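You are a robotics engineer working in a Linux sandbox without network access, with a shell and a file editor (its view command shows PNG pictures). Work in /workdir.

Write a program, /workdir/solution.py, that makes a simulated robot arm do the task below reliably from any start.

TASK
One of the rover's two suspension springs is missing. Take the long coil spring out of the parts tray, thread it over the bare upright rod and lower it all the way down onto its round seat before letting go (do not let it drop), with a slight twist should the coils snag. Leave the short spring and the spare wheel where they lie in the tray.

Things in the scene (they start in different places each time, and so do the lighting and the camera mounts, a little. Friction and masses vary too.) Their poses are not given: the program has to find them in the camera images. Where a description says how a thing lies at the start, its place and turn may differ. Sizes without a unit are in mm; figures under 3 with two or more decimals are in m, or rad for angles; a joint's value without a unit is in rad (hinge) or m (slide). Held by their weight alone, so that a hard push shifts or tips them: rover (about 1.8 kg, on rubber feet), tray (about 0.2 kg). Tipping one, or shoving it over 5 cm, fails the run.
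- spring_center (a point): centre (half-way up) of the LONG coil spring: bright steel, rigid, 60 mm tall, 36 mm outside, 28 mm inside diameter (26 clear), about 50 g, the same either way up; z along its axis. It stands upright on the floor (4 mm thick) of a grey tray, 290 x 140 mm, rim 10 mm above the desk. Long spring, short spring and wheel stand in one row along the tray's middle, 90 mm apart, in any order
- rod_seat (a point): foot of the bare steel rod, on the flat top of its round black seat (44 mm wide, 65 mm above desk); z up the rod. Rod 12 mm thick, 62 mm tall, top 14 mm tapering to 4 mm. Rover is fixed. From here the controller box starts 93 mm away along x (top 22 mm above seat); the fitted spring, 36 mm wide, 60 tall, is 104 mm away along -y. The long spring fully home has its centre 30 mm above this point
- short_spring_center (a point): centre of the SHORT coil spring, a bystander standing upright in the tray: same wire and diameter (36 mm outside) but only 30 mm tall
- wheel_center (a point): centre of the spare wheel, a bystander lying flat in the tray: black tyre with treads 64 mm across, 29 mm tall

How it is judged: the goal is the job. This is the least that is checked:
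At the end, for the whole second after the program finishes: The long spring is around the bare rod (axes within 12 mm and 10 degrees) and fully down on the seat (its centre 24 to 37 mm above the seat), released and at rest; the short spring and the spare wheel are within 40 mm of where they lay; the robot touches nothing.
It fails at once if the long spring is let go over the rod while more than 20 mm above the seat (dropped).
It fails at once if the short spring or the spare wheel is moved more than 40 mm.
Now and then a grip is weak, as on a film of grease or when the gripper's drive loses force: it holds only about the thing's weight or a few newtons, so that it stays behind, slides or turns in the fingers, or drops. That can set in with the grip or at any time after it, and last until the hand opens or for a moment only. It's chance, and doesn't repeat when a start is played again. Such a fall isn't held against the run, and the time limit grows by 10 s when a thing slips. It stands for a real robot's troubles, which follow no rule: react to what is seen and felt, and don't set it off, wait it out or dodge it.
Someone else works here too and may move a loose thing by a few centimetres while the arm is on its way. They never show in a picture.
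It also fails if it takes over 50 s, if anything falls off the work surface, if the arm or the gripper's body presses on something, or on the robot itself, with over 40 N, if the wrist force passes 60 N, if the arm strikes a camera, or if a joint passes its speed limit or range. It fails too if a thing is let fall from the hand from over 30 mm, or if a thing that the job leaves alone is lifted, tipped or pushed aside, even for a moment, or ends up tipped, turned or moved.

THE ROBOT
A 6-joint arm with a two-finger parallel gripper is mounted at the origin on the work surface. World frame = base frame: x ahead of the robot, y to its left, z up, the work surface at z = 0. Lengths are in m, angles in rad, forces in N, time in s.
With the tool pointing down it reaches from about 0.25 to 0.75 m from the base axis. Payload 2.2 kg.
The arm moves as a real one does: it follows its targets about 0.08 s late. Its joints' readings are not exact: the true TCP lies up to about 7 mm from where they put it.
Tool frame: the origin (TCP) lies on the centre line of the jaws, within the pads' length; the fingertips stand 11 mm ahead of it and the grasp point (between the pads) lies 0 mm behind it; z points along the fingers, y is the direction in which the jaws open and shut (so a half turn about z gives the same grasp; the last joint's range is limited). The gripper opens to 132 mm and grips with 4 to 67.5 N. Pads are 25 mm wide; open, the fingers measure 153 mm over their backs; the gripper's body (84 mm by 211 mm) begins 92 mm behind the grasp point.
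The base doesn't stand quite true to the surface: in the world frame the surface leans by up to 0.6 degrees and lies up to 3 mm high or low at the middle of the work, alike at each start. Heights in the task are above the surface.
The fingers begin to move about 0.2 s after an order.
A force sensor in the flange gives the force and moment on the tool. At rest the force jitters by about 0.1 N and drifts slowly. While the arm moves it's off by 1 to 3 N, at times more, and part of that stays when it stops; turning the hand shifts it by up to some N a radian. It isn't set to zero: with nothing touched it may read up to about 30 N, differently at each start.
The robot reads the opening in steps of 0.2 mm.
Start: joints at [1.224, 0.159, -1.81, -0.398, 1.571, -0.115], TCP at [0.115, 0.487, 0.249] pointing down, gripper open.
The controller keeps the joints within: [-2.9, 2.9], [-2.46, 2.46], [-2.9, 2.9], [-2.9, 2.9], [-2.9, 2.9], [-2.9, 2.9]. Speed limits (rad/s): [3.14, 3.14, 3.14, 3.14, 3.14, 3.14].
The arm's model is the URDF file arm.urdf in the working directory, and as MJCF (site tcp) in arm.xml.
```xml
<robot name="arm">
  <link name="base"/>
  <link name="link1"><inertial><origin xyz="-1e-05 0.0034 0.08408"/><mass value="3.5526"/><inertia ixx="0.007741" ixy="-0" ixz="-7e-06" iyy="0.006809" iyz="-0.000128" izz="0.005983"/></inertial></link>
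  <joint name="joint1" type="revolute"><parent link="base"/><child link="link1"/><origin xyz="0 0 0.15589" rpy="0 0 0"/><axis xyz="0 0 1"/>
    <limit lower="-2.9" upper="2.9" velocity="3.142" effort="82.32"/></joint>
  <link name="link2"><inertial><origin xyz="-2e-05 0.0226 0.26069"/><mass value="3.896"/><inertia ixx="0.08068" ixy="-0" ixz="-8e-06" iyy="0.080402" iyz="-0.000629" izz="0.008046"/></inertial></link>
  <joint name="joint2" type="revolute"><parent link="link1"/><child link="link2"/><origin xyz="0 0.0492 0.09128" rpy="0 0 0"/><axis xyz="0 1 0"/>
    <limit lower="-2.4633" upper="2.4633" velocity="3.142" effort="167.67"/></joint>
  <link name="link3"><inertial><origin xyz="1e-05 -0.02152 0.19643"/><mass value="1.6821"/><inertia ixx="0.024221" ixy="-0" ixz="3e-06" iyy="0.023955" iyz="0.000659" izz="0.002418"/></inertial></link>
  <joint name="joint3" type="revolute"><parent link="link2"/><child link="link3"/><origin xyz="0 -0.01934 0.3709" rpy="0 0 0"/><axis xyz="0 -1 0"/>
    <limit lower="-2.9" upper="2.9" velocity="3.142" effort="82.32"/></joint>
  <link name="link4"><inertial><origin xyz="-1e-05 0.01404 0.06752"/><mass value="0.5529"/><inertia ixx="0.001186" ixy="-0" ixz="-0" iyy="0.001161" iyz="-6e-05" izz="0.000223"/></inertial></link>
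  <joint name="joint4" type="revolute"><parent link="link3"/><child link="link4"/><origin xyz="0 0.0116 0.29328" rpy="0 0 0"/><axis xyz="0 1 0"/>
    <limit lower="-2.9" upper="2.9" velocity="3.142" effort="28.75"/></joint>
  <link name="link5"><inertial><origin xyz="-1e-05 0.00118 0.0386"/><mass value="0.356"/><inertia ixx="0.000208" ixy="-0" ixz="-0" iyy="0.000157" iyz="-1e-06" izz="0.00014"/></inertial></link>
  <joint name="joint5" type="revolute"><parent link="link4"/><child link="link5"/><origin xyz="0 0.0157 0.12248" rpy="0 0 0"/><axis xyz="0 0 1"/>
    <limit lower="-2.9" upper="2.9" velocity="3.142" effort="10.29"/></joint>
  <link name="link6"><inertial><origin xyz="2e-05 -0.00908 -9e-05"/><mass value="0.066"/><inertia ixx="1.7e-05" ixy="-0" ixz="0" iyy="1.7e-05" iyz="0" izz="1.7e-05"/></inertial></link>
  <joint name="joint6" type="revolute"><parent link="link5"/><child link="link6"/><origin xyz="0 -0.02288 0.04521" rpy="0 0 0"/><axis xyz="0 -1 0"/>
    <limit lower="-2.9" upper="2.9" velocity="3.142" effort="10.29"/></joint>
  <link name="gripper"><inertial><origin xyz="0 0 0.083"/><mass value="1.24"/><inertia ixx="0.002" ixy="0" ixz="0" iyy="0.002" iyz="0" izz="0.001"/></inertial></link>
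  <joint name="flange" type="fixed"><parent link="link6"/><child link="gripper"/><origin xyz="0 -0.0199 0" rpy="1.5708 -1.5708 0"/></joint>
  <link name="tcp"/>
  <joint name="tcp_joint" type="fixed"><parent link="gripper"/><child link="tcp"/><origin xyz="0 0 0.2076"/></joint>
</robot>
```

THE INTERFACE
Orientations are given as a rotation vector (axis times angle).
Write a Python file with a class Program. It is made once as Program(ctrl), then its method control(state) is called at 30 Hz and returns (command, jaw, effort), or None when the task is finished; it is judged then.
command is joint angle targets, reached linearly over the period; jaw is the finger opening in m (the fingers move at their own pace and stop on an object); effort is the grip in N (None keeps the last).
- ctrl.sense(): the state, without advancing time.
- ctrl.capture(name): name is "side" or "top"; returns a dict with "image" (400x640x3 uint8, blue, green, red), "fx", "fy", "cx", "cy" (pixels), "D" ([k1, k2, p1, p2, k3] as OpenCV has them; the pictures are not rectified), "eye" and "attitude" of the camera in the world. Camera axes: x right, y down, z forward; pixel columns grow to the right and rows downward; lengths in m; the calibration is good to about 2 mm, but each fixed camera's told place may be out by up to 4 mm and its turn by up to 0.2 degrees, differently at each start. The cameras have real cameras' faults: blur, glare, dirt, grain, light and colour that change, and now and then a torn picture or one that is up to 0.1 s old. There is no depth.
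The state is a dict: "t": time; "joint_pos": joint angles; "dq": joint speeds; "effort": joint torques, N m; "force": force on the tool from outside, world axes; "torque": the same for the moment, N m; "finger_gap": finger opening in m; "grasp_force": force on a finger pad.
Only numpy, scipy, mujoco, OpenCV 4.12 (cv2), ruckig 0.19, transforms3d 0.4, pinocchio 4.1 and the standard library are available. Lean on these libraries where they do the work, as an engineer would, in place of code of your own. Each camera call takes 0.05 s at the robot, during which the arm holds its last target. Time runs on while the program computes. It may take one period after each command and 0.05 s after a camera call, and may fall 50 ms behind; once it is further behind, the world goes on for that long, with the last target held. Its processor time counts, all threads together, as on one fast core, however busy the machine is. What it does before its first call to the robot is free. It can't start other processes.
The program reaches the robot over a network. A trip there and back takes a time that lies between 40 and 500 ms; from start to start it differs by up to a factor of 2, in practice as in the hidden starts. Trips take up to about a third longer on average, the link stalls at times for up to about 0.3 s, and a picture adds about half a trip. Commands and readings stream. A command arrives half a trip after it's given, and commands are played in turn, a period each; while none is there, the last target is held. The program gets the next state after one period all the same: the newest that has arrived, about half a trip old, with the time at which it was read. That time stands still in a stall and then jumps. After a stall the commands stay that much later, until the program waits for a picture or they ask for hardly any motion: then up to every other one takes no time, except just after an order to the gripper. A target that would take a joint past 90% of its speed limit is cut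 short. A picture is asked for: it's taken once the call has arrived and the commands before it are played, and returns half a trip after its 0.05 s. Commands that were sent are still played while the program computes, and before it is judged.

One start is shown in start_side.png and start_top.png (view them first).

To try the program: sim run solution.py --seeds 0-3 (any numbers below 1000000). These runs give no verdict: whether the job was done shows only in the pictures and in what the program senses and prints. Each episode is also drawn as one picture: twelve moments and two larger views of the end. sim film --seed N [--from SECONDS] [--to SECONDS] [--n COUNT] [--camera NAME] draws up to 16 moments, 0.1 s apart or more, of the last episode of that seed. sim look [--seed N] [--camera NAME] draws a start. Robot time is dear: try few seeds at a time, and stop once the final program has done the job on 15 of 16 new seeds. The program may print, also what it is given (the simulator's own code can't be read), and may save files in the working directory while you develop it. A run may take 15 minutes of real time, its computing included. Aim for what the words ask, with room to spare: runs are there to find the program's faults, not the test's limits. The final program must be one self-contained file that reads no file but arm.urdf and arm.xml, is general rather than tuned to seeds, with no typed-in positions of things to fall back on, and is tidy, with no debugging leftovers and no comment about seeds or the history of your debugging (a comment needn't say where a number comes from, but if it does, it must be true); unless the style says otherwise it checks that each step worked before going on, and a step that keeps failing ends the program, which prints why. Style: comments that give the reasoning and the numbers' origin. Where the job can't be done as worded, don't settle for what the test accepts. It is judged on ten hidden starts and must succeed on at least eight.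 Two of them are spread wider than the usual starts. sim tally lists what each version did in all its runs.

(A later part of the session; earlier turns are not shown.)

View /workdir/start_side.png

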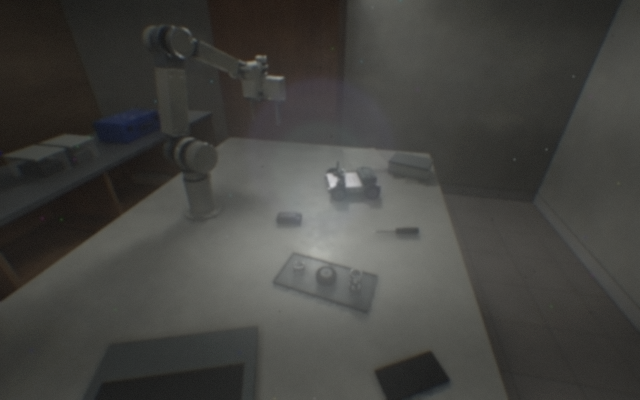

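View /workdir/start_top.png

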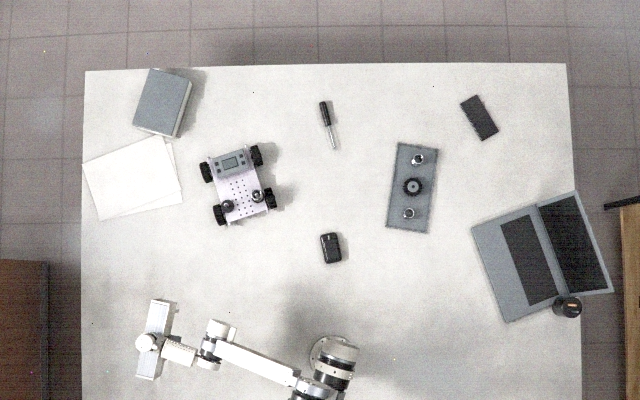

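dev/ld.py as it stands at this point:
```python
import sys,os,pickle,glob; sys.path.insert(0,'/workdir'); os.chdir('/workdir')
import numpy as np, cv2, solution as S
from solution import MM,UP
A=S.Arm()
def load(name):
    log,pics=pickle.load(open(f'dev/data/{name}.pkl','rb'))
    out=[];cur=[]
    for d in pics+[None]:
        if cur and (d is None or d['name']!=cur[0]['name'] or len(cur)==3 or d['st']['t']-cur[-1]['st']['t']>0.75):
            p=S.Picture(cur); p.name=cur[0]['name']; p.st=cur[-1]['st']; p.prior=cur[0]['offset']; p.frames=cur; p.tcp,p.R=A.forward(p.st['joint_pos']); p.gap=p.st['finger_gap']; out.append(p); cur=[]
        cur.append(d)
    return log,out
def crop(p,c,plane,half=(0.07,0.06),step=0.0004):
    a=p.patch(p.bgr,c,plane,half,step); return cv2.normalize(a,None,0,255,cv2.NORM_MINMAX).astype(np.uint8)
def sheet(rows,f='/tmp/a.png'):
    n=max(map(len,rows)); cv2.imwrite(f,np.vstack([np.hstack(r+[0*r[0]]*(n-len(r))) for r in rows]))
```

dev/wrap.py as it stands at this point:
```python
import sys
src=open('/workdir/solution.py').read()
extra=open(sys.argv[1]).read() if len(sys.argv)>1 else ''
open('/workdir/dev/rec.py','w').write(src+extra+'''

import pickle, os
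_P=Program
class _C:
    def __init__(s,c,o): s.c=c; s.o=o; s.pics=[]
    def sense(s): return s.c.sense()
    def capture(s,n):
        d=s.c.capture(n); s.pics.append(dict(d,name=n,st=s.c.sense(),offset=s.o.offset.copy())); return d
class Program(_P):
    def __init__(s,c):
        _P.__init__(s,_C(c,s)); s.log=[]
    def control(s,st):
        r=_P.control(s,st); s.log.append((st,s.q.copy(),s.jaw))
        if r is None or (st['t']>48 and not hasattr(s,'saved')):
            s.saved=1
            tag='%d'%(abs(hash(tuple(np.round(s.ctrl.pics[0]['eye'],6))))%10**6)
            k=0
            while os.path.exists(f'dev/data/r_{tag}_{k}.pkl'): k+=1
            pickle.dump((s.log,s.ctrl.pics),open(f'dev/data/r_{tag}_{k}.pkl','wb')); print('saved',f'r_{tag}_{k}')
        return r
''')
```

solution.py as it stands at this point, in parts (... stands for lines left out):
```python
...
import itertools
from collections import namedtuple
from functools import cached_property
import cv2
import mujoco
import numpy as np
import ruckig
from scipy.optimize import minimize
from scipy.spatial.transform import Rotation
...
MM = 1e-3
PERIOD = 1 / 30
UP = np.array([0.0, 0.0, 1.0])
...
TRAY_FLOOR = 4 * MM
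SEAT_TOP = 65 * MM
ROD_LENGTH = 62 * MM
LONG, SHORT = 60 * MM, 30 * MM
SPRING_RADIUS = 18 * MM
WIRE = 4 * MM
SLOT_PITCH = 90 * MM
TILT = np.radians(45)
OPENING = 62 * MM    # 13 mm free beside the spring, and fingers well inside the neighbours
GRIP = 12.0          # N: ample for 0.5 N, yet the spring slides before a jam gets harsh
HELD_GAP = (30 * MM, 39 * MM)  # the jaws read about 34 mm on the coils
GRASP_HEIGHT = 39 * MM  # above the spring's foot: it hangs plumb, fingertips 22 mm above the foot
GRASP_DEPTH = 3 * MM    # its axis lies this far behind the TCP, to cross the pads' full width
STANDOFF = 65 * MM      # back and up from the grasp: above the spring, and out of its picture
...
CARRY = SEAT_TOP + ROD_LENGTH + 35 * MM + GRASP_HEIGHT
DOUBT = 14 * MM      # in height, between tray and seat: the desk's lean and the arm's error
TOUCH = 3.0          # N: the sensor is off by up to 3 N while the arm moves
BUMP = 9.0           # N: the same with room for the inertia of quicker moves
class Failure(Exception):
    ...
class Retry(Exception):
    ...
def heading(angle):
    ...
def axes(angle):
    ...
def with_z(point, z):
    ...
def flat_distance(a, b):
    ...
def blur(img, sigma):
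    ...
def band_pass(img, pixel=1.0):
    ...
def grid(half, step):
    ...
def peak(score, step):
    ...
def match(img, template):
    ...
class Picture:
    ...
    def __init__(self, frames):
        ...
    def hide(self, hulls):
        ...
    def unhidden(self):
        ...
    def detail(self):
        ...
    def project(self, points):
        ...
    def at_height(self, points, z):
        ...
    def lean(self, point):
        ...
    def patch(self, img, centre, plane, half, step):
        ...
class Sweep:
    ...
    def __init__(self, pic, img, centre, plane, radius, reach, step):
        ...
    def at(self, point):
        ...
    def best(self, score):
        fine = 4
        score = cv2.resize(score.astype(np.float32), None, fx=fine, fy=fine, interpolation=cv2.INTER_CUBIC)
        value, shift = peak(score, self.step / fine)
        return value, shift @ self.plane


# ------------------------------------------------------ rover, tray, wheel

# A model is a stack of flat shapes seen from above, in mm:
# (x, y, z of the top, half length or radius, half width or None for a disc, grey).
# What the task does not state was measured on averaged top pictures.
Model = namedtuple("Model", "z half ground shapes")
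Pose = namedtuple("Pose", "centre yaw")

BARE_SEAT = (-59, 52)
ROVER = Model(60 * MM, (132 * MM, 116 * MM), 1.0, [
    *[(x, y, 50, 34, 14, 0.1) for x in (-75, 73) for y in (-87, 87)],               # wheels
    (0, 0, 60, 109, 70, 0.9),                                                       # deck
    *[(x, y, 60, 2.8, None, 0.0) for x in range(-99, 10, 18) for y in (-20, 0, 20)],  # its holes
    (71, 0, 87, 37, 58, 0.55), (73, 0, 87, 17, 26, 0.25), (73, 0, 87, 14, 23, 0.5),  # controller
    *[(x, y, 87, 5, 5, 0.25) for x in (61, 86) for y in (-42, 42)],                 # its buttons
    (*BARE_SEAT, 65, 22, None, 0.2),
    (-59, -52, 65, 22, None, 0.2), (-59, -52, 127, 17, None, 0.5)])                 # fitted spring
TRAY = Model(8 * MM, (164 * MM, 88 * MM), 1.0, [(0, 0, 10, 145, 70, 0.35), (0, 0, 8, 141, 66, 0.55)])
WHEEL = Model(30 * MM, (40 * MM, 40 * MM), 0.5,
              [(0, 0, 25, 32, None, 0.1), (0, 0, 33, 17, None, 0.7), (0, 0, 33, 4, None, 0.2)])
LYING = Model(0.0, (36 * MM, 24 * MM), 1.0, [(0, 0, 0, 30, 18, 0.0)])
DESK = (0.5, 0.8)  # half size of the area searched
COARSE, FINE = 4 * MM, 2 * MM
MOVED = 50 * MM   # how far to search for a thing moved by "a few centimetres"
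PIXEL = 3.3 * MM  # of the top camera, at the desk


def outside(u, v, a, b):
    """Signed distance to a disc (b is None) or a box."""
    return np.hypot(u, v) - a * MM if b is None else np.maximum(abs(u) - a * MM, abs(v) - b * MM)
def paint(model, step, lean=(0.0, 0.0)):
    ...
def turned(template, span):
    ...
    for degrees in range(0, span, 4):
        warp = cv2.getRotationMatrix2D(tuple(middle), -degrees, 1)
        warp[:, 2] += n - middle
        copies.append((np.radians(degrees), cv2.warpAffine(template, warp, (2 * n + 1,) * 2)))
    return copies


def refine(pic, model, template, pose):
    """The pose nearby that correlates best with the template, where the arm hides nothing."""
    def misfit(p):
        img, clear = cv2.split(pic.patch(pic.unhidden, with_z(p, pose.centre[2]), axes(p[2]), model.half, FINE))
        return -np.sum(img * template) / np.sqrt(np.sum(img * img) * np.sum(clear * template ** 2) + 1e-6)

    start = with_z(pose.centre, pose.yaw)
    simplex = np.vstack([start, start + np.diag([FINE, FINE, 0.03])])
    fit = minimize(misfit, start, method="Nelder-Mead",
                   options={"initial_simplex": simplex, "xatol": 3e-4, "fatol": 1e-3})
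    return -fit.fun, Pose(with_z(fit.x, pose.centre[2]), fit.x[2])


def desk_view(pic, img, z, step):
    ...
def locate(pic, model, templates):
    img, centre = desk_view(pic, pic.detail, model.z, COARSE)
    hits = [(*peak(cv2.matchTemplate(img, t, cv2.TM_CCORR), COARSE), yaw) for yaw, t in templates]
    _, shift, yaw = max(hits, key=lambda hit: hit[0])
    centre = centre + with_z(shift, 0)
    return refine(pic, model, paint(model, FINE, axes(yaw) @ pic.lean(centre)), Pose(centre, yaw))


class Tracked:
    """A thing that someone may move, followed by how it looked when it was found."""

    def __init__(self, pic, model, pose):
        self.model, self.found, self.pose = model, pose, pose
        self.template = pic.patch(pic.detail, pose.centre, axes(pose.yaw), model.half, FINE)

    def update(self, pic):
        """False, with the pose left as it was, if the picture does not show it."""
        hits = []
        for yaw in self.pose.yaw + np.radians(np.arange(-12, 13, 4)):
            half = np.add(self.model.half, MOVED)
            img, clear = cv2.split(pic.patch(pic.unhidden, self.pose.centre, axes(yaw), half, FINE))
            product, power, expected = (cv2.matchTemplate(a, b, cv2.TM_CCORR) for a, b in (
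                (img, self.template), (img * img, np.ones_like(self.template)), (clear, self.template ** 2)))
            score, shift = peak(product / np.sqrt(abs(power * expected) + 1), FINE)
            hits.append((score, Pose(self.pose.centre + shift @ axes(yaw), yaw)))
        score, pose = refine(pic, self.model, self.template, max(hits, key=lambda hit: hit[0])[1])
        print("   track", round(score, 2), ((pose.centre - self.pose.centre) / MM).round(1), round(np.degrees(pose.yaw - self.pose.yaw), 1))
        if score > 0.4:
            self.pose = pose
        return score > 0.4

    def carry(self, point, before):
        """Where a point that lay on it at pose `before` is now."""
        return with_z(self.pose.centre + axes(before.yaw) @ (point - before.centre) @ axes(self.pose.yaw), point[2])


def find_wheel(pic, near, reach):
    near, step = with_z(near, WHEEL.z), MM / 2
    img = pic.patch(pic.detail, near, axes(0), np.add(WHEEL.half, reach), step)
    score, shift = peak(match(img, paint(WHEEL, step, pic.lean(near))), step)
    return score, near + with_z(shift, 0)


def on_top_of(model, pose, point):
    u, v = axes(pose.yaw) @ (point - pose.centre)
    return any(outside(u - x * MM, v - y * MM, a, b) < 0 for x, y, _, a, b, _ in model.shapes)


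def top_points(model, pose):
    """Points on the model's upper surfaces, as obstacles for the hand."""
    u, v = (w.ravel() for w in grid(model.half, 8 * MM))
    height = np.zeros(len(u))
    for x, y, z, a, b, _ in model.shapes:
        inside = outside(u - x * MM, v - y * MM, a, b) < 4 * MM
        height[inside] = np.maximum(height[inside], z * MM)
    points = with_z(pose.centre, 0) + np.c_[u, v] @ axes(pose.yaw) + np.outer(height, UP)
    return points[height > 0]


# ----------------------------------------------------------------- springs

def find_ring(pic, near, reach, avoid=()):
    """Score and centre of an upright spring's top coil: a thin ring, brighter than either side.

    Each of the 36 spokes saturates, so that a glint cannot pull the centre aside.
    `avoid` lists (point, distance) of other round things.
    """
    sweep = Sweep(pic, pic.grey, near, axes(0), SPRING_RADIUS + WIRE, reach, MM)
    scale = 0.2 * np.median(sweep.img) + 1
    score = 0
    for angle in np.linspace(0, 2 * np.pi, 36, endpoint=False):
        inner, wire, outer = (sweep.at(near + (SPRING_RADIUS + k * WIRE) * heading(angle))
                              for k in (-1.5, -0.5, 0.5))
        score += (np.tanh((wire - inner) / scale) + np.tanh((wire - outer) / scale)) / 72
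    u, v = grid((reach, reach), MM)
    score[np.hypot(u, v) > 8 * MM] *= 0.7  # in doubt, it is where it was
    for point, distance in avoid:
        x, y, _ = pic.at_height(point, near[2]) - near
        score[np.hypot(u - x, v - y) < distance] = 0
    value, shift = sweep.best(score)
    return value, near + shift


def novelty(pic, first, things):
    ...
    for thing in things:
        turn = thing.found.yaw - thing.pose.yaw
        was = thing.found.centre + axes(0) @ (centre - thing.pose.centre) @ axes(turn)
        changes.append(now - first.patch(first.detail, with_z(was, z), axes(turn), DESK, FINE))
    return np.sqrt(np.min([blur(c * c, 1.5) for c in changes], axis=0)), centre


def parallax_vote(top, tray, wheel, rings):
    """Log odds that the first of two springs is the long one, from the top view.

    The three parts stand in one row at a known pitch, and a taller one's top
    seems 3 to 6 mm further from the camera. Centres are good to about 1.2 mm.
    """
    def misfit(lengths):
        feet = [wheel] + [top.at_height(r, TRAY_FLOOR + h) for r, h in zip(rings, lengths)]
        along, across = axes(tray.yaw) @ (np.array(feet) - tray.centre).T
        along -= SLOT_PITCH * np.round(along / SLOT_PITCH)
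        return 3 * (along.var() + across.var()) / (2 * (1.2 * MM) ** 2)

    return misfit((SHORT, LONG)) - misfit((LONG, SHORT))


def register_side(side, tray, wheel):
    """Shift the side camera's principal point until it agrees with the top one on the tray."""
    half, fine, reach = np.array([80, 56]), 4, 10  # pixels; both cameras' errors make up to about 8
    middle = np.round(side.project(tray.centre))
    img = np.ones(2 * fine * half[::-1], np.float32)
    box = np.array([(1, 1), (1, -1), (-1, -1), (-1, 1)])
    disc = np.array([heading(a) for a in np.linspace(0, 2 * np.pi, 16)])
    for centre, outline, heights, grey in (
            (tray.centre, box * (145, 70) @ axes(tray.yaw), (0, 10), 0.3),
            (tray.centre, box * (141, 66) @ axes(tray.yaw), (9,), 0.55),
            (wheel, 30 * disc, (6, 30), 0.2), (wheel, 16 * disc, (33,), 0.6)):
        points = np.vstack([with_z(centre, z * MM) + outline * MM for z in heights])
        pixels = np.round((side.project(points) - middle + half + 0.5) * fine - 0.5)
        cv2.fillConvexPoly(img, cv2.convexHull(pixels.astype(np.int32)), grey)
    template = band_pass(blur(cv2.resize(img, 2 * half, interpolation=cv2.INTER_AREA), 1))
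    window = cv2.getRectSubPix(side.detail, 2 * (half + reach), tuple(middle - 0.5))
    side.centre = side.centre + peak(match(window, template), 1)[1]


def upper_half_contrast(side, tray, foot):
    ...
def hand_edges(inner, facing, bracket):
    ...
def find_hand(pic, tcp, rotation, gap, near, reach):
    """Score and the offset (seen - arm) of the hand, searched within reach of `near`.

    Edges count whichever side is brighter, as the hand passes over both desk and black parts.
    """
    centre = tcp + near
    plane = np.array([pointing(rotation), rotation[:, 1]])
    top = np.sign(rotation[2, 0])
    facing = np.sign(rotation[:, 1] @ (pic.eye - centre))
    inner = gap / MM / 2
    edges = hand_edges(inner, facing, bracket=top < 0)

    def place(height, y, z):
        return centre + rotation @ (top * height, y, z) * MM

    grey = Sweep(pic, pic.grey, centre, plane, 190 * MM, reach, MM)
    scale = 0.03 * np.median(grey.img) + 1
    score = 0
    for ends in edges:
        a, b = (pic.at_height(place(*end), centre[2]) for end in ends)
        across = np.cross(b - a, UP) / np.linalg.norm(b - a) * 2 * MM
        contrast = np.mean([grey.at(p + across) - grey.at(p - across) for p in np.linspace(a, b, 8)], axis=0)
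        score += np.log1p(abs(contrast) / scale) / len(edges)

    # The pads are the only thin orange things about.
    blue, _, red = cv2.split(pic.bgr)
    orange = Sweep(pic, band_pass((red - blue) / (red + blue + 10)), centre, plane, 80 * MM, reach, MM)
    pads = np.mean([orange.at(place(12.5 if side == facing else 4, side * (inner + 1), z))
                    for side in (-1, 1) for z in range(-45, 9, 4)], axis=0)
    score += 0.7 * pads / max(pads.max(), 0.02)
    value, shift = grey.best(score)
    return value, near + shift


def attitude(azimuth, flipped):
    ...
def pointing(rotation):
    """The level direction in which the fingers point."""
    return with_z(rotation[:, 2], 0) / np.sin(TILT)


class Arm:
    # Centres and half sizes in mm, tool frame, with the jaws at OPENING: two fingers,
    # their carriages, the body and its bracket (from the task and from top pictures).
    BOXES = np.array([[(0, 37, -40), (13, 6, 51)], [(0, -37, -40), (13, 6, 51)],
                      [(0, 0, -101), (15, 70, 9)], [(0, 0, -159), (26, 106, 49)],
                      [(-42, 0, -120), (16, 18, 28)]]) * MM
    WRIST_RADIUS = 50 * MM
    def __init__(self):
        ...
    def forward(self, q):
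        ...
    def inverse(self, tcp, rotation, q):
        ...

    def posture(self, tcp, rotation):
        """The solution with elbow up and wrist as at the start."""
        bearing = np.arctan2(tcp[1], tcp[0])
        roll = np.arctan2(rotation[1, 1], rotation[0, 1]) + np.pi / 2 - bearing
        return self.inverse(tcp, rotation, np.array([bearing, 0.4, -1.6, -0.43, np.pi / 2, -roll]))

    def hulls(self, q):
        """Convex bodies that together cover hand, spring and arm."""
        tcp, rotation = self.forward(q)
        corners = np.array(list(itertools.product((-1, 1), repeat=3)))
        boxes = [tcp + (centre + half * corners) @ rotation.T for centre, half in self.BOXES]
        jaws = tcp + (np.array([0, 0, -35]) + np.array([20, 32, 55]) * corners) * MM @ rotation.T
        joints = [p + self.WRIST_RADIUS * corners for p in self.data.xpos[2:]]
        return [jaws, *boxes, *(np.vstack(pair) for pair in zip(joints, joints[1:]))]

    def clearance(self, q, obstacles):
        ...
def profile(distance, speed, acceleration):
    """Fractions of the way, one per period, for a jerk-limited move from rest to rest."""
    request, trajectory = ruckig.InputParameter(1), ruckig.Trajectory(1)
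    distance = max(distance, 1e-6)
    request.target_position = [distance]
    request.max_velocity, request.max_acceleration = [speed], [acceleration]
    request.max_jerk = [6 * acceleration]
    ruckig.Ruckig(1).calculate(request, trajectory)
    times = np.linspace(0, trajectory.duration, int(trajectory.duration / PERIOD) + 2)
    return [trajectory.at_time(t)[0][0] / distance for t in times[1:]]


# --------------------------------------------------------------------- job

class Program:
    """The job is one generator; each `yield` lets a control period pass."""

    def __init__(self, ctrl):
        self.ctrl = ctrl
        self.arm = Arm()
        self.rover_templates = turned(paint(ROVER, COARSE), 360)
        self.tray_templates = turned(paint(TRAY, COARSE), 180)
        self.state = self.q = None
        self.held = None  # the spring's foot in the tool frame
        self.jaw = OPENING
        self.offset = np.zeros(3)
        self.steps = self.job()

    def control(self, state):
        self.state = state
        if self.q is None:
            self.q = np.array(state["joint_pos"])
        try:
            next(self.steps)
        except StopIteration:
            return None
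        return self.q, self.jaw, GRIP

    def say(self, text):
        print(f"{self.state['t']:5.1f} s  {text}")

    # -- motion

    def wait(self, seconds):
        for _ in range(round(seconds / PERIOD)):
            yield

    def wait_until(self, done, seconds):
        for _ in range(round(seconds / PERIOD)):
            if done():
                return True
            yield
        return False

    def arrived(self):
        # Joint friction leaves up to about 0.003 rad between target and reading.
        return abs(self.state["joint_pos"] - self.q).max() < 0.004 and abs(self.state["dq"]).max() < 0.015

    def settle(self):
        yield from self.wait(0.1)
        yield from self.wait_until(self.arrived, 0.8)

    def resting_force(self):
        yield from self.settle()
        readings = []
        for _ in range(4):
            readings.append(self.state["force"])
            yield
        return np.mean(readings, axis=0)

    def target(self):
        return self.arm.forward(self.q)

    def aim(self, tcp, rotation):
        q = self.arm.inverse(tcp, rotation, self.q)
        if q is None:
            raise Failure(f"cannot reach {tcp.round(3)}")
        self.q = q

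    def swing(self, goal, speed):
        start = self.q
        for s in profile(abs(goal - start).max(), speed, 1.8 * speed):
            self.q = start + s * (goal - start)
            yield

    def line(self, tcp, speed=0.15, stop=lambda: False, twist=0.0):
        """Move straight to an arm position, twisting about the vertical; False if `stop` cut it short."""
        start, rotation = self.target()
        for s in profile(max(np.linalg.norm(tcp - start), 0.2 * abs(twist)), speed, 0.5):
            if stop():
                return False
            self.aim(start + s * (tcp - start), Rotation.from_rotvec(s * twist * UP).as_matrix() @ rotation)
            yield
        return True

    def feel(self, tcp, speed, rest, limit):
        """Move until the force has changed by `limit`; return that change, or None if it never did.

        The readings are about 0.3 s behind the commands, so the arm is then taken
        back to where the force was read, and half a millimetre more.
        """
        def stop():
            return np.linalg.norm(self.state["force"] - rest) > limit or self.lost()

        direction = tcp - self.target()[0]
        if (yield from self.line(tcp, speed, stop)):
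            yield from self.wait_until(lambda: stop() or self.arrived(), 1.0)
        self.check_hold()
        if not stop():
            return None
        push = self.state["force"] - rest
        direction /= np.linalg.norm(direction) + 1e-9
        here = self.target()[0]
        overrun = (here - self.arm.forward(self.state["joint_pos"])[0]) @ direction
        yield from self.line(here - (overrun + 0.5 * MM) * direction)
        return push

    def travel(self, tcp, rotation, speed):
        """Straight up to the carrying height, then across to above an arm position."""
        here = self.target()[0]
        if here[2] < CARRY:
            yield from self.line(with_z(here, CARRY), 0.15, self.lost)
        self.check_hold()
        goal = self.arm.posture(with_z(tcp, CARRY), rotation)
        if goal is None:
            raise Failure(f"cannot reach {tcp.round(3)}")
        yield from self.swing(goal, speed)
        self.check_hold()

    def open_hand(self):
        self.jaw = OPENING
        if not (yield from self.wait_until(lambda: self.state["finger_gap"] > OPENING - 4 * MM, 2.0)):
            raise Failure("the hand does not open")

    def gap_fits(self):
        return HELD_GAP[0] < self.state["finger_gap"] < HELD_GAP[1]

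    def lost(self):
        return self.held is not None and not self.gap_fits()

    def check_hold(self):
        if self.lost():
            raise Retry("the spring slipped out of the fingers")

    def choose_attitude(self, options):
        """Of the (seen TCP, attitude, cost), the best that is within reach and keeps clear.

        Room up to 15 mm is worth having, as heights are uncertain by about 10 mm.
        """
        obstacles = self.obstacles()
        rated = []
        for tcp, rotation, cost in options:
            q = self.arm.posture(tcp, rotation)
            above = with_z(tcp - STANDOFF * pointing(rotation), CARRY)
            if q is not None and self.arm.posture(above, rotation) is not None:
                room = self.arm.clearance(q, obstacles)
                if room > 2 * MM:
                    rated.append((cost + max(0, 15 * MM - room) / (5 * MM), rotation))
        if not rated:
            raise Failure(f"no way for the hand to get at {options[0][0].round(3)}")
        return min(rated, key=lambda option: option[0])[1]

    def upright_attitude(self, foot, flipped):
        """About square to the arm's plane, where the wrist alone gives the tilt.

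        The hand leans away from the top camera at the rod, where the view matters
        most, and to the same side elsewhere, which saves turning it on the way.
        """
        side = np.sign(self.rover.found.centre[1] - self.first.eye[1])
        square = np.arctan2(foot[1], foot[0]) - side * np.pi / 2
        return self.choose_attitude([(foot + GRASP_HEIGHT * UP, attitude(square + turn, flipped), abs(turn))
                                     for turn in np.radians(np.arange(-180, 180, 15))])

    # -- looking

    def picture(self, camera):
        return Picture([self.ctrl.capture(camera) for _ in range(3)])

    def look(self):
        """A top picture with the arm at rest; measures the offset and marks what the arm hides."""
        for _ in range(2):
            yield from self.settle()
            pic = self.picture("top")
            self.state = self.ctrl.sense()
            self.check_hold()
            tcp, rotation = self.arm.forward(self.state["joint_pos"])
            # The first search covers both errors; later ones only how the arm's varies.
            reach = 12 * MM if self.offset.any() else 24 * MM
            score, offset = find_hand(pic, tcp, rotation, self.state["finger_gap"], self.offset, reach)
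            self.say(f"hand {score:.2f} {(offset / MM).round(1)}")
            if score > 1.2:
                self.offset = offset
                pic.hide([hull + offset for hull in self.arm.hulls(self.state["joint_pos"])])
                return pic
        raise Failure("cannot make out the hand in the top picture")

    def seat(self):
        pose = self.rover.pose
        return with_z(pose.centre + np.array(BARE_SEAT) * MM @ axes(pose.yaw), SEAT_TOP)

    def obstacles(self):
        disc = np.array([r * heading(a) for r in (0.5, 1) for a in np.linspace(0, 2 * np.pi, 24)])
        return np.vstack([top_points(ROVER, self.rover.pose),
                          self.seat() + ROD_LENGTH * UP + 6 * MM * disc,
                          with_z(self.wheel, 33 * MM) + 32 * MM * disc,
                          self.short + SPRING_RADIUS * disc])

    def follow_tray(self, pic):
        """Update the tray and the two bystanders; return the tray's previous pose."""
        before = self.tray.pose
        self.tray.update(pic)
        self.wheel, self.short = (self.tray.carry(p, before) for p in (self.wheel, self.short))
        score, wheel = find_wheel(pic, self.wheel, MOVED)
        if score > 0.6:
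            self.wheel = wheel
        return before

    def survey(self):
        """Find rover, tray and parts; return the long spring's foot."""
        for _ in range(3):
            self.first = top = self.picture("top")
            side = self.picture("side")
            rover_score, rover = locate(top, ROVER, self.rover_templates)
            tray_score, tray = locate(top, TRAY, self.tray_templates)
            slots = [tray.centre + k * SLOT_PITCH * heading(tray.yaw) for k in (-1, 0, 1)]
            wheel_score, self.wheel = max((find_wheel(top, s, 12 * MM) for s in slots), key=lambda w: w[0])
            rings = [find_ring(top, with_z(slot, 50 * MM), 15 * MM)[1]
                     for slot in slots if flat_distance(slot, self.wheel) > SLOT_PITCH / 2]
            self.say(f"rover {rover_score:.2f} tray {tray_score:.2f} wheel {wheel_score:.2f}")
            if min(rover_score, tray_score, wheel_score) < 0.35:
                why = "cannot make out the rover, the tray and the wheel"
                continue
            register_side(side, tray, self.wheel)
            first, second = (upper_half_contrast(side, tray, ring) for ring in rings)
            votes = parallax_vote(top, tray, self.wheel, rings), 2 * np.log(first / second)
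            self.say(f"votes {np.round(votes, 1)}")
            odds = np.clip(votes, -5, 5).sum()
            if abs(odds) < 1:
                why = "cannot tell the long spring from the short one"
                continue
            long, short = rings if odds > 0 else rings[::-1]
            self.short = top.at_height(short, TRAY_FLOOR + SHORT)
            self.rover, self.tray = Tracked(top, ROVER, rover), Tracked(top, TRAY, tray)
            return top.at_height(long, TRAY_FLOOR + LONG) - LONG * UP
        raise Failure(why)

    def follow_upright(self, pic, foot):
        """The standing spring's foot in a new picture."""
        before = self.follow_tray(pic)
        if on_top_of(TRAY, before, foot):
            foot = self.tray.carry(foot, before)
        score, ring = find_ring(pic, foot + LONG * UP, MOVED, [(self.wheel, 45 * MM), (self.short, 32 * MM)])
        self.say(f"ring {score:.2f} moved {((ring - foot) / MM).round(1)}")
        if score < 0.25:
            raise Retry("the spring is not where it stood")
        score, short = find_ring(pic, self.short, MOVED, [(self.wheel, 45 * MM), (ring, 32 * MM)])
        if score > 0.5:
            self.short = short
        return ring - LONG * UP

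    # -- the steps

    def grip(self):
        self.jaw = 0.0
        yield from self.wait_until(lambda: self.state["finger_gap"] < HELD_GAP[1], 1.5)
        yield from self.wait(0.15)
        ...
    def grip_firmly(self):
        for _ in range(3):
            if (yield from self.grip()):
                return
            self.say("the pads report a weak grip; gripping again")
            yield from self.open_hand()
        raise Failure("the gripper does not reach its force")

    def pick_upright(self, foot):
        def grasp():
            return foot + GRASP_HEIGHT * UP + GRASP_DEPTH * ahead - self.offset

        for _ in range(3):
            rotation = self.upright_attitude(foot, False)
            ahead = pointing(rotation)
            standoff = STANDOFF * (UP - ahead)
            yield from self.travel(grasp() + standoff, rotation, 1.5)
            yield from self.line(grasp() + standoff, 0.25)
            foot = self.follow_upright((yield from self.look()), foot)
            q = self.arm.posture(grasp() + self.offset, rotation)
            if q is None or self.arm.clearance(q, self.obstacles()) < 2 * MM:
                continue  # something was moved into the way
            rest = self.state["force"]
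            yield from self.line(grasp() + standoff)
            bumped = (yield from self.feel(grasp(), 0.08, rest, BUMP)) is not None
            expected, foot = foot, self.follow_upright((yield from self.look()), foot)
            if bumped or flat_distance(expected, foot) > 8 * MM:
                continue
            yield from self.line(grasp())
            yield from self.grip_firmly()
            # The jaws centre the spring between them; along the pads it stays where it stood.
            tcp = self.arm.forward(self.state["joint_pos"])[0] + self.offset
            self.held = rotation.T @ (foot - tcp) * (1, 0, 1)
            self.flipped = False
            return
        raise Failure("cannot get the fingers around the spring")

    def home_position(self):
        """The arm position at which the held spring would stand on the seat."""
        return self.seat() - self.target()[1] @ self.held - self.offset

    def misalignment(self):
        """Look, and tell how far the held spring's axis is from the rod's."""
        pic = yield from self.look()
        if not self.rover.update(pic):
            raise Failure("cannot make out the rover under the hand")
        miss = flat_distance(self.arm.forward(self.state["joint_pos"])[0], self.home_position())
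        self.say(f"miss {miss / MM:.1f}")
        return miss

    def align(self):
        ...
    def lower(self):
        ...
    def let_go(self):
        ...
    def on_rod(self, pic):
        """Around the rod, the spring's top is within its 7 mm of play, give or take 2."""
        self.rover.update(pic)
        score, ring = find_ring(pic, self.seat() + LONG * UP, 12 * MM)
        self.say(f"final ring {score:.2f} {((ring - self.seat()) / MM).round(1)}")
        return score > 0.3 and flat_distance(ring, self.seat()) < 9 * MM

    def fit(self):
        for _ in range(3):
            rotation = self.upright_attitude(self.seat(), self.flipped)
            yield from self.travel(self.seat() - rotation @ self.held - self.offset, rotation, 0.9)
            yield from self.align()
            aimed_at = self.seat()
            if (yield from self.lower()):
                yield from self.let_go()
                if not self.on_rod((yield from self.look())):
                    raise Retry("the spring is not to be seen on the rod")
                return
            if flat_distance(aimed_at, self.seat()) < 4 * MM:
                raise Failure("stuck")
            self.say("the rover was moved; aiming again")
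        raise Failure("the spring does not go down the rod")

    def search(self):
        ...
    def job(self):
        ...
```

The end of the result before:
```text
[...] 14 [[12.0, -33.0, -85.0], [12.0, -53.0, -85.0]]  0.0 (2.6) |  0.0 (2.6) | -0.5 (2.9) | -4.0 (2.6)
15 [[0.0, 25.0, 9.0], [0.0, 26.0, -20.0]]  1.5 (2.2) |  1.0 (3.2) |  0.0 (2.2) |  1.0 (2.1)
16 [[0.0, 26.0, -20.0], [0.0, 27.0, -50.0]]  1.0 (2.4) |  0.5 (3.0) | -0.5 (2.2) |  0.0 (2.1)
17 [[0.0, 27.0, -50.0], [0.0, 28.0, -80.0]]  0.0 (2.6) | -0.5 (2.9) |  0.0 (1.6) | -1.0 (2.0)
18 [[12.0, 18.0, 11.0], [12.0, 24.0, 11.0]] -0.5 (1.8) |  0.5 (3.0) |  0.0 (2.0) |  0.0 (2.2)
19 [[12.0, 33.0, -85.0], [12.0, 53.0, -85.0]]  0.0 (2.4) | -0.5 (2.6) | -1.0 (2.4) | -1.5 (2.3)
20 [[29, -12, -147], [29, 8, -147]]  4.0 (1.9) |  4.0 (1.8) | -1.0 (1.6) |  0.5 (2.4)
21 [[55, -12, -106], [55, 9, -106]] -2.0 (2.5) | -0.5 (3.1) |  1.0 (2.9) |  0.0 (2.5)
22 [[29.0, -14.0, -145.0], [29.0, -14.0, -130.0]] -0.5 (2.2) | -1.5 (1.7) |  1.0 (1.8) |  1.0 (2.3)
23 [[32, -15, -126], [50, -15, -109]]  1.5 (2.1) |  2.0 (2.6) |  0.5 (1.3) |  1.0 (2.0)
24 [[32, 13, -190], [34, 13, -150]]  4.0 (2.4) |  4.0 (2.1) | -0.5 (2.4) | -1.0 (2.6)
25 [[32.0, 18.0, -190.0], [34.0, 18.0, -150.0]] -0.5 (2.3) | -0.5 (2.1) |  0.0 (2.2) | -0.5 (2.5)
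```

```bash
cd /workdir; cat > dev/v5.py <<'E'
from ld import *
def panel(p,prior=None):
    sc,off=S.find_hand(p,p.tcp,p.R,p.gap,p.prior if prior is None else prior,0.024)
    c=p.tcp+off; plane=np.array([S.pointing(p.R),p.R[:,1]]); c0=c-0.06*plane[0]
    a=crop(p,c0,plane,(0.09,0.09),0.0003); a=(255*(a/255)**0.7).astype(np.uint8)
    def px(P): return tuple(np.round(plane@(p.at_height(P,c[2])-c0)/0.0003+300).astype(int).tolist())
    top=np.sign(p.R[2,0])
    for e in S.hand_edges(p.gap*500,np.sign(p.R[:,1]@(p.eye-c)),top<0):
        e=c+(np.array(e)*(top,1,1)*MM)@p.R.T; cv2.line(a,px(e[0]),px(e[1]),(0,0,255))
    cv2.putText(a,'%.1f %.2f %s'%(p.st['t'],sc,(off[:2]*1000).round(1)),(5,15),0,0.5,(255,255,0)); return a
if __name__=='__main__':
  rows=[]
  for n in sys.argv[1:]:
    n,ix=n.split(':'); log,P=load(n); rows.append([panel(P[int(i)]) for i in ix.split(',')])
  sheet(rows)
E
python dev/v5.py r_270768_0:2,3,4 r_336093_1:3,5,6
```

View /tmp/a.png

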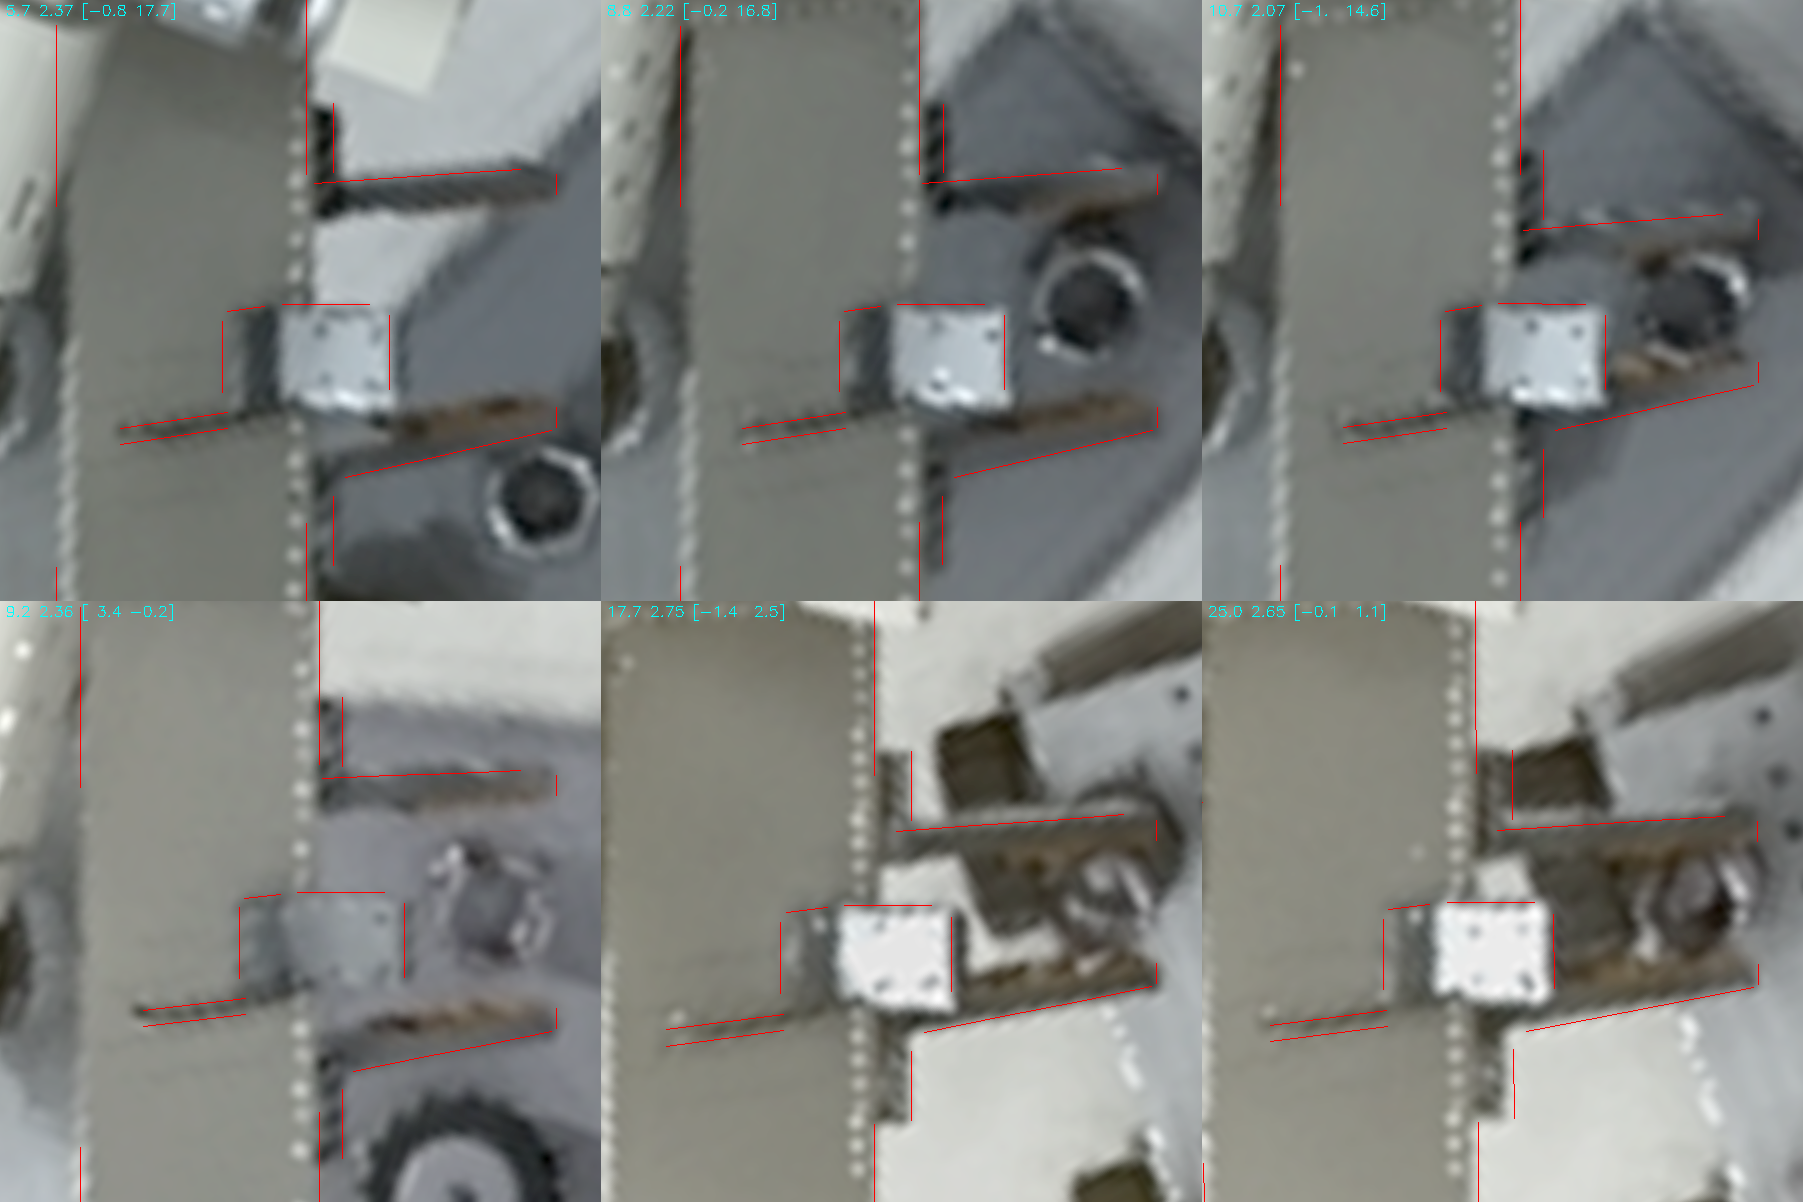

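```bash
cd /workdir; python - <<'E'
s=open('solution.py').read()
def cut(a,b,new):
    global s
    i=s.index(a); j=s.index(b,i) if b else len(s); s=s[:i]+new+s[j:]
def rep(a,b):
    global s
    assert s.count(a)==1,(s.count(a),a); s=s.replace(a,b)

rep("    value, shift = grey.best(score)\n","    value, shift = grey.best(blur(score, 1.2))  # blurred: a groove doubles the body's front edge\n")
rep("[(-42, 0, -120), (16, 18, 28)]","[(-42, 0, -126), (16, 16, 22)]")
rep("def hulls(self, q):","def hulls(self, q, holding):")
rep("""        jaws = tcp + (np.array([0, 0, -35]) + np.array([20, 32, 55]) * corners) * MM @ rotation.T
""","""        if holding:
            boxes.append(tcp + (np.array([0, 0, -30]) + np.array([25, 32, 60]) * corners) * MM @ rotation.T)
""")
rep("return [jaws, *boxes, *(np.vstack(pair) for pair in zip(joints, joints[1:]))]","return boxes + [np.vstack(pair) for pair in zip(joints, joints[1:])]")
rep('self.arm.hulls(self.state["joint_pos"])','self.arm.hulls(self.state["joint_pos"], self.held is not None)')
rep("LYING = Model(0.0, (36 * MM, 24 * MM), 1.0, [(0, 0, 0, 30, 18, 0.0)])\n","")
rep("def refine(pic, model, template, pose):","def refine(pic, template, pose):")
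rep("axes(p[2]), model.half, FINE))\n        return","axes(p[2]), half, FINE))\n        return")
rep('''where the arm hides nothing."""
''','''where the arm hides nothing."""
    half = (np.array(template.shape[::-1]) // 2) * FINE

''')
rep("refine(pic, model, paint(","refine(pic, paint(")
cut("class Tracked:","def find_wheel",'''class Tracked:
    """A thing that someone may move, followed by how it looked when it was found.

    That holds up far better under the hand's shadow than the drawn models do.
    """

    def __init__(self, pic, pose, half, turns=(0,)):
        self.found = self.pose = pose
        self.half, self.turns = half, np.radians(turns)
        self.template = pic.patch(pic.detail, pose.centre, axes(pose.yaw), half, FINE)

    @property
    def centre(self):
        return self.pose.centre

    def update(self, pic, others=()):
        """Correlation at the best place (true ones score above 0.7); under 0.5 the pose is kept.

        `others` are look-alikes whose places it cannot take.
        """
        u, v = grid((MOVED, MOVED), FINE)
        # A sliver left visible must not match by chance.
        least = 0.3 * np.sum(self.template ** 2)
        hits = []
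        for yaw in self.pose.yaw + self.turns:
            img, clear = cv2.split(pic.patch(pic.unhidden, self.centre, axes(yaw), np.add(self.half, MOVED), FINE))
            product, power, expected = (cv2.matchTemplate(a, b, cv2.TM_CCORR) for a, b in (
                (img, self.template), (img * img, np.ones_like(self.template)), (clear, self.template ** 2)))
            scores = product / np.sqrt(np.maximum(power, 1) * np.maximum(expected, least))
            scores[np.hypot(u, v) > 5 * MM] *= 0.8  # in doubt, it is where it was
            for other in others:
                x, y = axes(yaw) @ (other.centre - self.centre)
                scores[np.hypot(u - x, v - y) < 1.6 * SPRING_RADIUS] = 0
            score, shift = peak(scores, FINE)
            hits.append((score, Pose(self.centre + shift @ axes(yaw), yaw)))
        score, pose = max(hits, key=lambda hit: hit[0])
        if score > 0.35:
            score, pose = refine(pic, self.template, pose)
        print("   track", self.half, round(score, 2), ((pose.centre - self.pose.centre) / MM).round(1), round(np.degrees(pose.yaw - self.pose.yaw), 1))
        if score > SEEN:
            self.pose = pose if len(self.turns) > 1 else Pose(pose.centre, self.pose.yaw)
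        return score


''')
rep("MOVED = 50 * MM ","SEEN = 0.5        # least correlation at which a thing counts as seen again\nTURNS = range(-12, 13, 4)  # degrees by which a moved thing may have turned\nMOVED = 50 * MM ")
rep("def find_ring(pic, near, reach, avoid=()):","def find_ring(pic, near, reach):")
rep("    `avoid` lists (point, distance) of other round things.\n","")
cut("    u, v = grid((reach, reach), MM)\n    score[np.hypot","    value, shift = sweep.best(score)","")
rep("""                          with_z(self.wheel, 33 * MM) + 32 * MM * disc,
                          self.short + SPRING_RADIUS * disc])""","""                          with_z(self.wheel.centre, 33 * MM) + 32 * MM * disc,
                          self.short.centre + SPRING_RADIUS * disc])""")
cut("    def follow_tray(","    def survey(",'''    def follow(self, pic):
        """Update tray, bystanders and spring; return whether the spring was seen."""
        before = self.tray.pose
        self.tray.update(pic)
        for part in (self.wheel, self.short, self.spring):
            if on_top_of(TRAY, before, part.centre):
                moved = self.tray.centre + axes(before.yaw) @ (part.centre - before.centre) @ axes(self.tray.pose.yaw)
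                part.pose = Pose(with_z(moved, part.centre[2]), part.pose.yaw)
        self.wheel.update(pic)
        seen = self.spring.update(pic, (self.wheel, self.short)) > SEEN
        self.short.update(pic, (self.wheel, self.spring))
        return seen

''')
rep("wheel_score, self.wheel = max","wheel_score, wheel = max")
rep("flat_distance(slot, self.wheel)","flat_distance(slot, wheel)")
rep("register_side(side, tray, self.wheel)","register_side(side, tray, wheel)")
rep("parallax_vote(top, tray, self.wheel, rings)","parallax_vote(top, tray, wheel, rings)")
rep('''"""Find rover, tray and parts; return the long spring's foot."""''','''"""Find the rover, the tray and the three parts, and which spring is the long one."""''')
cut("            self.short = top.at_height(short","    # -- the steps",'''            self.rover, self.tray = Tracked(top, rover, ROVER.half, TURNS), Tracked(top, tray, TRAY.half, TURNS)
            self.wheel = Tracked(top, Pose(wheel, 0.0), WHEEL.half)
            self.short = Tracked(top, Pose(top.at_height(short, TRAY_FLOOR + SHORT), 0.0), STANDING)
            self.spring = Tracked(top, Pose(top.at_height(long, TRAY_FLOOR + LONG), 0.0), STANDING)
            self.lying = False
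            self.slot = axes(tray.yaw) @ (self.spring.centre - tray.centre)
            return
        raise Failure(why)

''')
rep("DESK = (0.5","STANDING, LYING = (24 * MM, 24 * MM), (34 * MM, 22 * MM)  # half sizes of a spring's picture\nDESK = (0.5")

cut("    def pick_upright(","    def home_position",'''    def foot(self, rotation):
        """Centre of the spring's end that will go down on the seat, for a hand with this attitude."""
        return self.spring.centre + (LONG / 2 * pointing(rotation) if self.lying else -LONG * UP)

    def grasp_point(self, rotation):
        if self.lying:
            return self.foot(rotation) - GRASP_HEIGHT * pointing(rotation)
        return self.foot(rotation) + GRASP_HEIGHT * UP + GRASP_DEPTH * pointing(rotation)

    def grasp_attitude(self):
        if not self.lying:
            return self.upright_attitude(self.spring.centre - LONG * UP, False)
        # Along its axis: swinging the hand over to the opposite tilt then stands it up.
        # Taken flipped, it ends with the bracket on top, which leaves more room at the rover.
        rotations = [(attitude(self.spring.pose.yaw + turn, flipped), 0.0 if flipped else 0.5)
                     for turn in (0, np.pi) for flipped in (True, False)]
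        return self.choose_attitude([(self.grasp_point(r) + 3 * MM * UP, r, cost) for r, cost in rotations])

    def look_at_spring(self):
        if not self.follow((yield from self.look())):
            raise Retry("the spring is not where it was")

    def reach_around(self, rotation):
        """Bring the open fingers either side of the spring; False if the plan no longer fits."""
        def grasp():
            return self.grasp_point(rotation) - self.offset

        standoff = STANDOFF * (UP - pointing(rotation))
        yield from self.travel(grasp() + standoff, rotation, 1.5)
        yield from self.line(grasp() + standoff, 0.25)
        yield from self.look_at_spring()
        q = self.arm.posture(self.grasp_point(rotation) + 3 * MM * UP, rotation)
        if q is None or self.arm.clearance(q, self.obstacles()) < 2 * MM:
            return False
        rest = self.state["force"]
        yield from self.line(grasp() + standoff)
        if self.lying:
            # Its middle is only 17 mm up, as is the TCP above the fingertips: feel for the ground.
            if (yield from self.feel(grasp() + DOUBT * UP, 0.08, rest, BUMP)) is not None:
                return False
            rest = yield from self.resting_force()
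            yield from self.feel(grasp() - DOUBT * UP, 0.01, rest, TOUCH)
            yield from self.line(self.target()[0] + 2.5 * MM * UP)
            return True
        bumped = (yield from self.feel(grasp(), 0.08, rest, BUMP)) is not None
        expected, offset = self.spring.centre, self.offset
        yield from self.look_at_spring()
        if bumped or flat_distance(expected, self.spring.centre) > 8 * MM:
            return False
        self.offset = (self.offset + offset) / 2  # two measurements at nearly one place
        yield from self.line(grasp())
        return True

    def pick(self):
        for _ in range(3):
            rotation = self.grasp_attitude()
            if (yield from self.reach_around(rotation)):
                break
        else:
            raise Failure("cannot get the fingers around the spring")
        yield from self.grip_firmly()
        # The jaws centre the spring between them; along the pads it stays where it was.
        foot = self.foot(rotation) - self.arm.forward(self.state["joint_pos"])[0] - self.offset
        if self.lying:
            foot[2] = -2.5 * MM  # from touching the ground, which is surer than the arm's height
        self.held = rotation.T @ foot * (1, 0, 1)
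        self.flipped = (rotation[2, 0] > 0) != self.lying

''')
rep("        if not self.rover.update(pic):\n","        if self.rover.update(pic) < SEEN:\n")
cut("    def fit(self):",None,'''    def put_back(self):
        """Stand the spring in its place in the tray, where it rights itself for a new grip."""
        foot = with_z(self.tray.centre + self.slot @ axes(self.tray.pose.yaw), TRAY_FLOOR)
        rotation = self.upright_attitude(foot, self.flipped)
        tcp = foot - rotation @ self.held - self.offset
        yield from self.travel(tcp, rotation, 1.2)
        yield from self.line(tcp + 50 * MM * UP)
        rest = yield from self.resting_force()
        if (yield from self.feel(tcp - 2 * DOUBT * UP, 0.025, rest, TOUCH)) is None:
            raise Failure("cannot feel the tray under the spring")
        yield from self.let_go()

    def fit(self):
        for _ in range(3):
            rotation = self.upright_attitude(self.seat(), self.flipped)
            yield from self.travel(self.seat() - rotation @ self.held - self.offset, rotation, 0.9)
            yield from self.align()
            aimed_at = self.seat()
            if (yield from self.lower()):
                yield from self.let_go()
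                if not self.on_rod((yield from self.look())):
                    raise Retry("the spring is not to be seen on the rod")
                return
            if flat_distance(aimed_at, self.seat()) < 4 * MM:
                yield from self.put_back()
                raise Retry("the spring would not go down, so it has shifted in the fingers")
            self.say("the rover was moved; aiming again")
        raise Failure("the spring does not go down the rod")

    def search(self):
        """Find the spring again, with the arm out of the picture; False if it is on the rod."""
        self.held = None
        yield from self.open_hand()
        here = self.target()[0]
        yield from self.line(with_z(here, max(here[2], CARRY)), 0.25)
        yield from self.swing(self.home, 1.6)
        yield from self.settle()
        pic = self.picture("top")
        raise Failure("lost")

    def job(self):
        self.home = self.q
        try:
            self.survey()
            for _ in range(4):
                try:
                    yield from self.pick()
                    yield from self.fit()
                    break
                except Retry as why:
                    self.say(why)
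                    if not (yield from self.search()):
                        break
            else:
                raise Failure("the spring got away four times")
            self.say("the long spring is on its seat")
        except Failure as why:
            self.say(f"stopped: {why}")
''')
open('solution.py','w').write(s)
E
cat > dev/lay.py <<'E'

_B=Program
class Program(_B):
    def fit(self):
        if getattr(self,'laid',0):
            yield from _B.fit(self); return
        self.laid=1
        rng=np.random.default_rng(int(abs(self.first.eye[0])*1e7)+SALT)
        obs=np.vstack([self.obstacles(),top_points(TRAY,self.tray.pose)])
        img,c=desk_view(self.first,abs(self.first.detail),0.0,COARSE); img=blur(img,8)
        stand=rng.random()<STAND
        while True:
            p=np.array([rng.uniform(0.4,0.66),rng.uniform(-0.3,0.3),0.017])
            if img[int(200+p[1]/COARSE),int(125+(p[0]-.5)/COARSE)]>BUSY or np.hypot(*(obs-p)[:,:2].T).min()<0.055: continue
            R=attitude(rng.uniform(0,6.28),not stand)
            if stand: p[2]=0.039
            q=self.arm.posture(p,R)
            if q is not None and self.arm.posture(with_z(p,CARRY),R) is not None and self.arm.clearance(q,obs)>0.02: break
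        print('LAY',stand,p.round(3),np.degrees(np.arctan2(R[1,2],R[0,2])).round(),'centre',(p+R@self.held+(0 if stand else -0.03*pointing(R))).round(3))
        yield from self.travel(p-self.offset,R,1.5)
        yield from self.line(p-self.offset+0.016*UP,0.25)
        rest=yield from self.resting_force()
        yield from self.feel(p-self.offset-0.015*UP,0.02,rest,TOUCH)
        yield from self.let_go()
        raise Retry('laid down (test)')
SALT=0; STAND=0.25; BUSY=0.2
E
python dev/wrap.py dev/lay.py; sim run dev/rec.py --seeds 6-9
```

```text
seed 6: stopped at 9.28 s: the program took too long in real time, or broke the connection (9.28 s, 0.96 s of it while the program computed)
  peaks (forces smoothed over 0.04 s; joint_speed as a share of its limit): {'wrist_N': 2.73, 'joint_speed': 0.48}
seed 7: ran (25.02 s, 0.88 s of it while the program computed)
  peaks (forces smoothed over 0.04 s; joint_speed as a share of its limit): {'wrist_N': 43.05, 'joint_speed': 0.5}
  printed:
      0.0 s  rover 0.69 tray 0.75 wheel 0.89
      0.0 s  votes [31.6  3.3]
      6.2 s  hand 2.25 [ 4.7  3.8 -0. ]
       track (0.164, 0.088) 0.98 [0.  0.1 0. ] -0.0
       track (0.04, 0.04) 1.0 [-0.  -0.1  0. ] 0.0
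       track (0.024, 0.024) 0.92 [-0.1  0.   0. ] -1.5
       track (0.024, 0.024) 1.0 [-0.  -0.1  0. ] -0.5
      9.6 s  hand 1.99 [ 6.4  3.5 -0. ]
       track (0.164, 0.088) 0.91 [ 0.1 -0.1  0. ] 0.1
       track (0.04, 0.04) 1.0 [-0.1  0.3  0. ] 0.8
       track (0.024, 0.024) 0.68 [ 0.8 -1.4  0. ] -33.0
       track (0.024, 0.024) 1.0 [-0.2  0.   0. ] -0.2
     10.7 s  gap 0.034776 11.999489112868105
    LAY False [0.538 0.028 0.017] -57.0 centre [0.543 0.021 0.019]
     19.7 s  laid down (test)
     22.8 s  stopped: lost
    saved r_134981_0
seed 8: ran (22.44 s, 1.07 s of it while the program computed)
  peaks (forces smoothed over 0.04 s; joint_speed as a share of its limit): {'wrist_N': 22.15, 'joint_speed': 0.51}
  printed:
      0.0 s  rover 0.66 tray 0.76 wheel 0.88
      0.0 s  votes [3.6 0.2]
      5.5 s  hand 2.62 [ 1.8  2.5 -0. ]
       track (0.164, 0.088) 0.97 [ 0. -0.  0.] 0.0
       track (0.04, 0.04) 0.97 [0.1 0.2 0. ] -0.0
       track (0.024, 0.024) 0.99 [-0.1  0.   0. ] -0.5
       track (0.024, 0.024) 0.92 [0.5 0.2 0. ] -0.4
      8.5 s  hand 2.69 [ 1.3  1.9 -0. ]
       track (0.164, 0.088) 0.95 [-0. -0.  0.] -0.0
       track (0.04, 0.04) 0.93 [0.5 0.2 0. ] 2.2
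       track (0.024, 0.024) 0.97 [-0.1  0.1  0. ] -0.5
       track (0.024, 0.024) 0.89 [-0.1 -0.   0. ] -0.4
      9.4 s  gap 0.034587 11.999856524344068
    LAY True [ 0.404 -0.279  0.039] 112.0 centre [ 0.405 -0.282  0.   ]
     17.0 s  laid down (test)
     20.5 s  stopped: lost
    saved r_916729_0
seed 9: ran (25.14 s, 1.15 s of it while the program computed)
  peaks (forces smoothed over 0.04 s; joint_speed as a share of its limit): {'wrist_N': 35.67, 'joint_speed': 0.51}; upsets: ['rover was moved 22 mm at 21.9 s']
  printed:
      0.0 s  rover 0.63 tray 0.65 wheel 0.87
      0.0 s  votes [29.8  1.8]
      6.2 s  hand 2.41 [ 7.7  7.7 -0. ]
       track (0.164, 0.088) 0.94 [-0.   0.1  0. ] -0.0
       track (0.04, 0.04) 0.99 [-0.  0.  0.] 0.3
       track (0.024, 0.024) 0.85 [ 0.3 -0.2  0. ] -1.0
       track (0.024, 0.024) 0.98 [-0.2 -0.1  0. ] -0.0
      9.7 s  hand 2.21 [ 7.4  6.9 -0. ]
       track (0.164, 0.088) 0.78 [0.1 0.3 0. ] -0.1
       track (0.04, 0.04) 0.99 [-0.  -0.1  0. ] 0.3
       track (0.024, 0.024) 0.84 [ 0.5 -1.   0. ] -3.8
       track (0.024, 0.024) 0.91 [-0.2 -0.5  0. ] -0.0
     10.8 s  gap 0.03402 11.978590252438153
    LAY False [ 0.564 -0.108  0.017] -11.0 centre [ 0.573 -0.11   0.02 ]
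     19.4 s  laid down (test)
     22.9 s  stopped: lost
    saved r_539947_0
seed 6 drawn, picture: /workdir/pics/film_19_6.png
seed 7 drawn, picture: /workdir/pics/film_19_7.png
seed 8 drawn, picture: /workdir/pics/film_19_8.png
seed 9 drawn, picture: /workdir/pics/film_19_9.png
4 run
```

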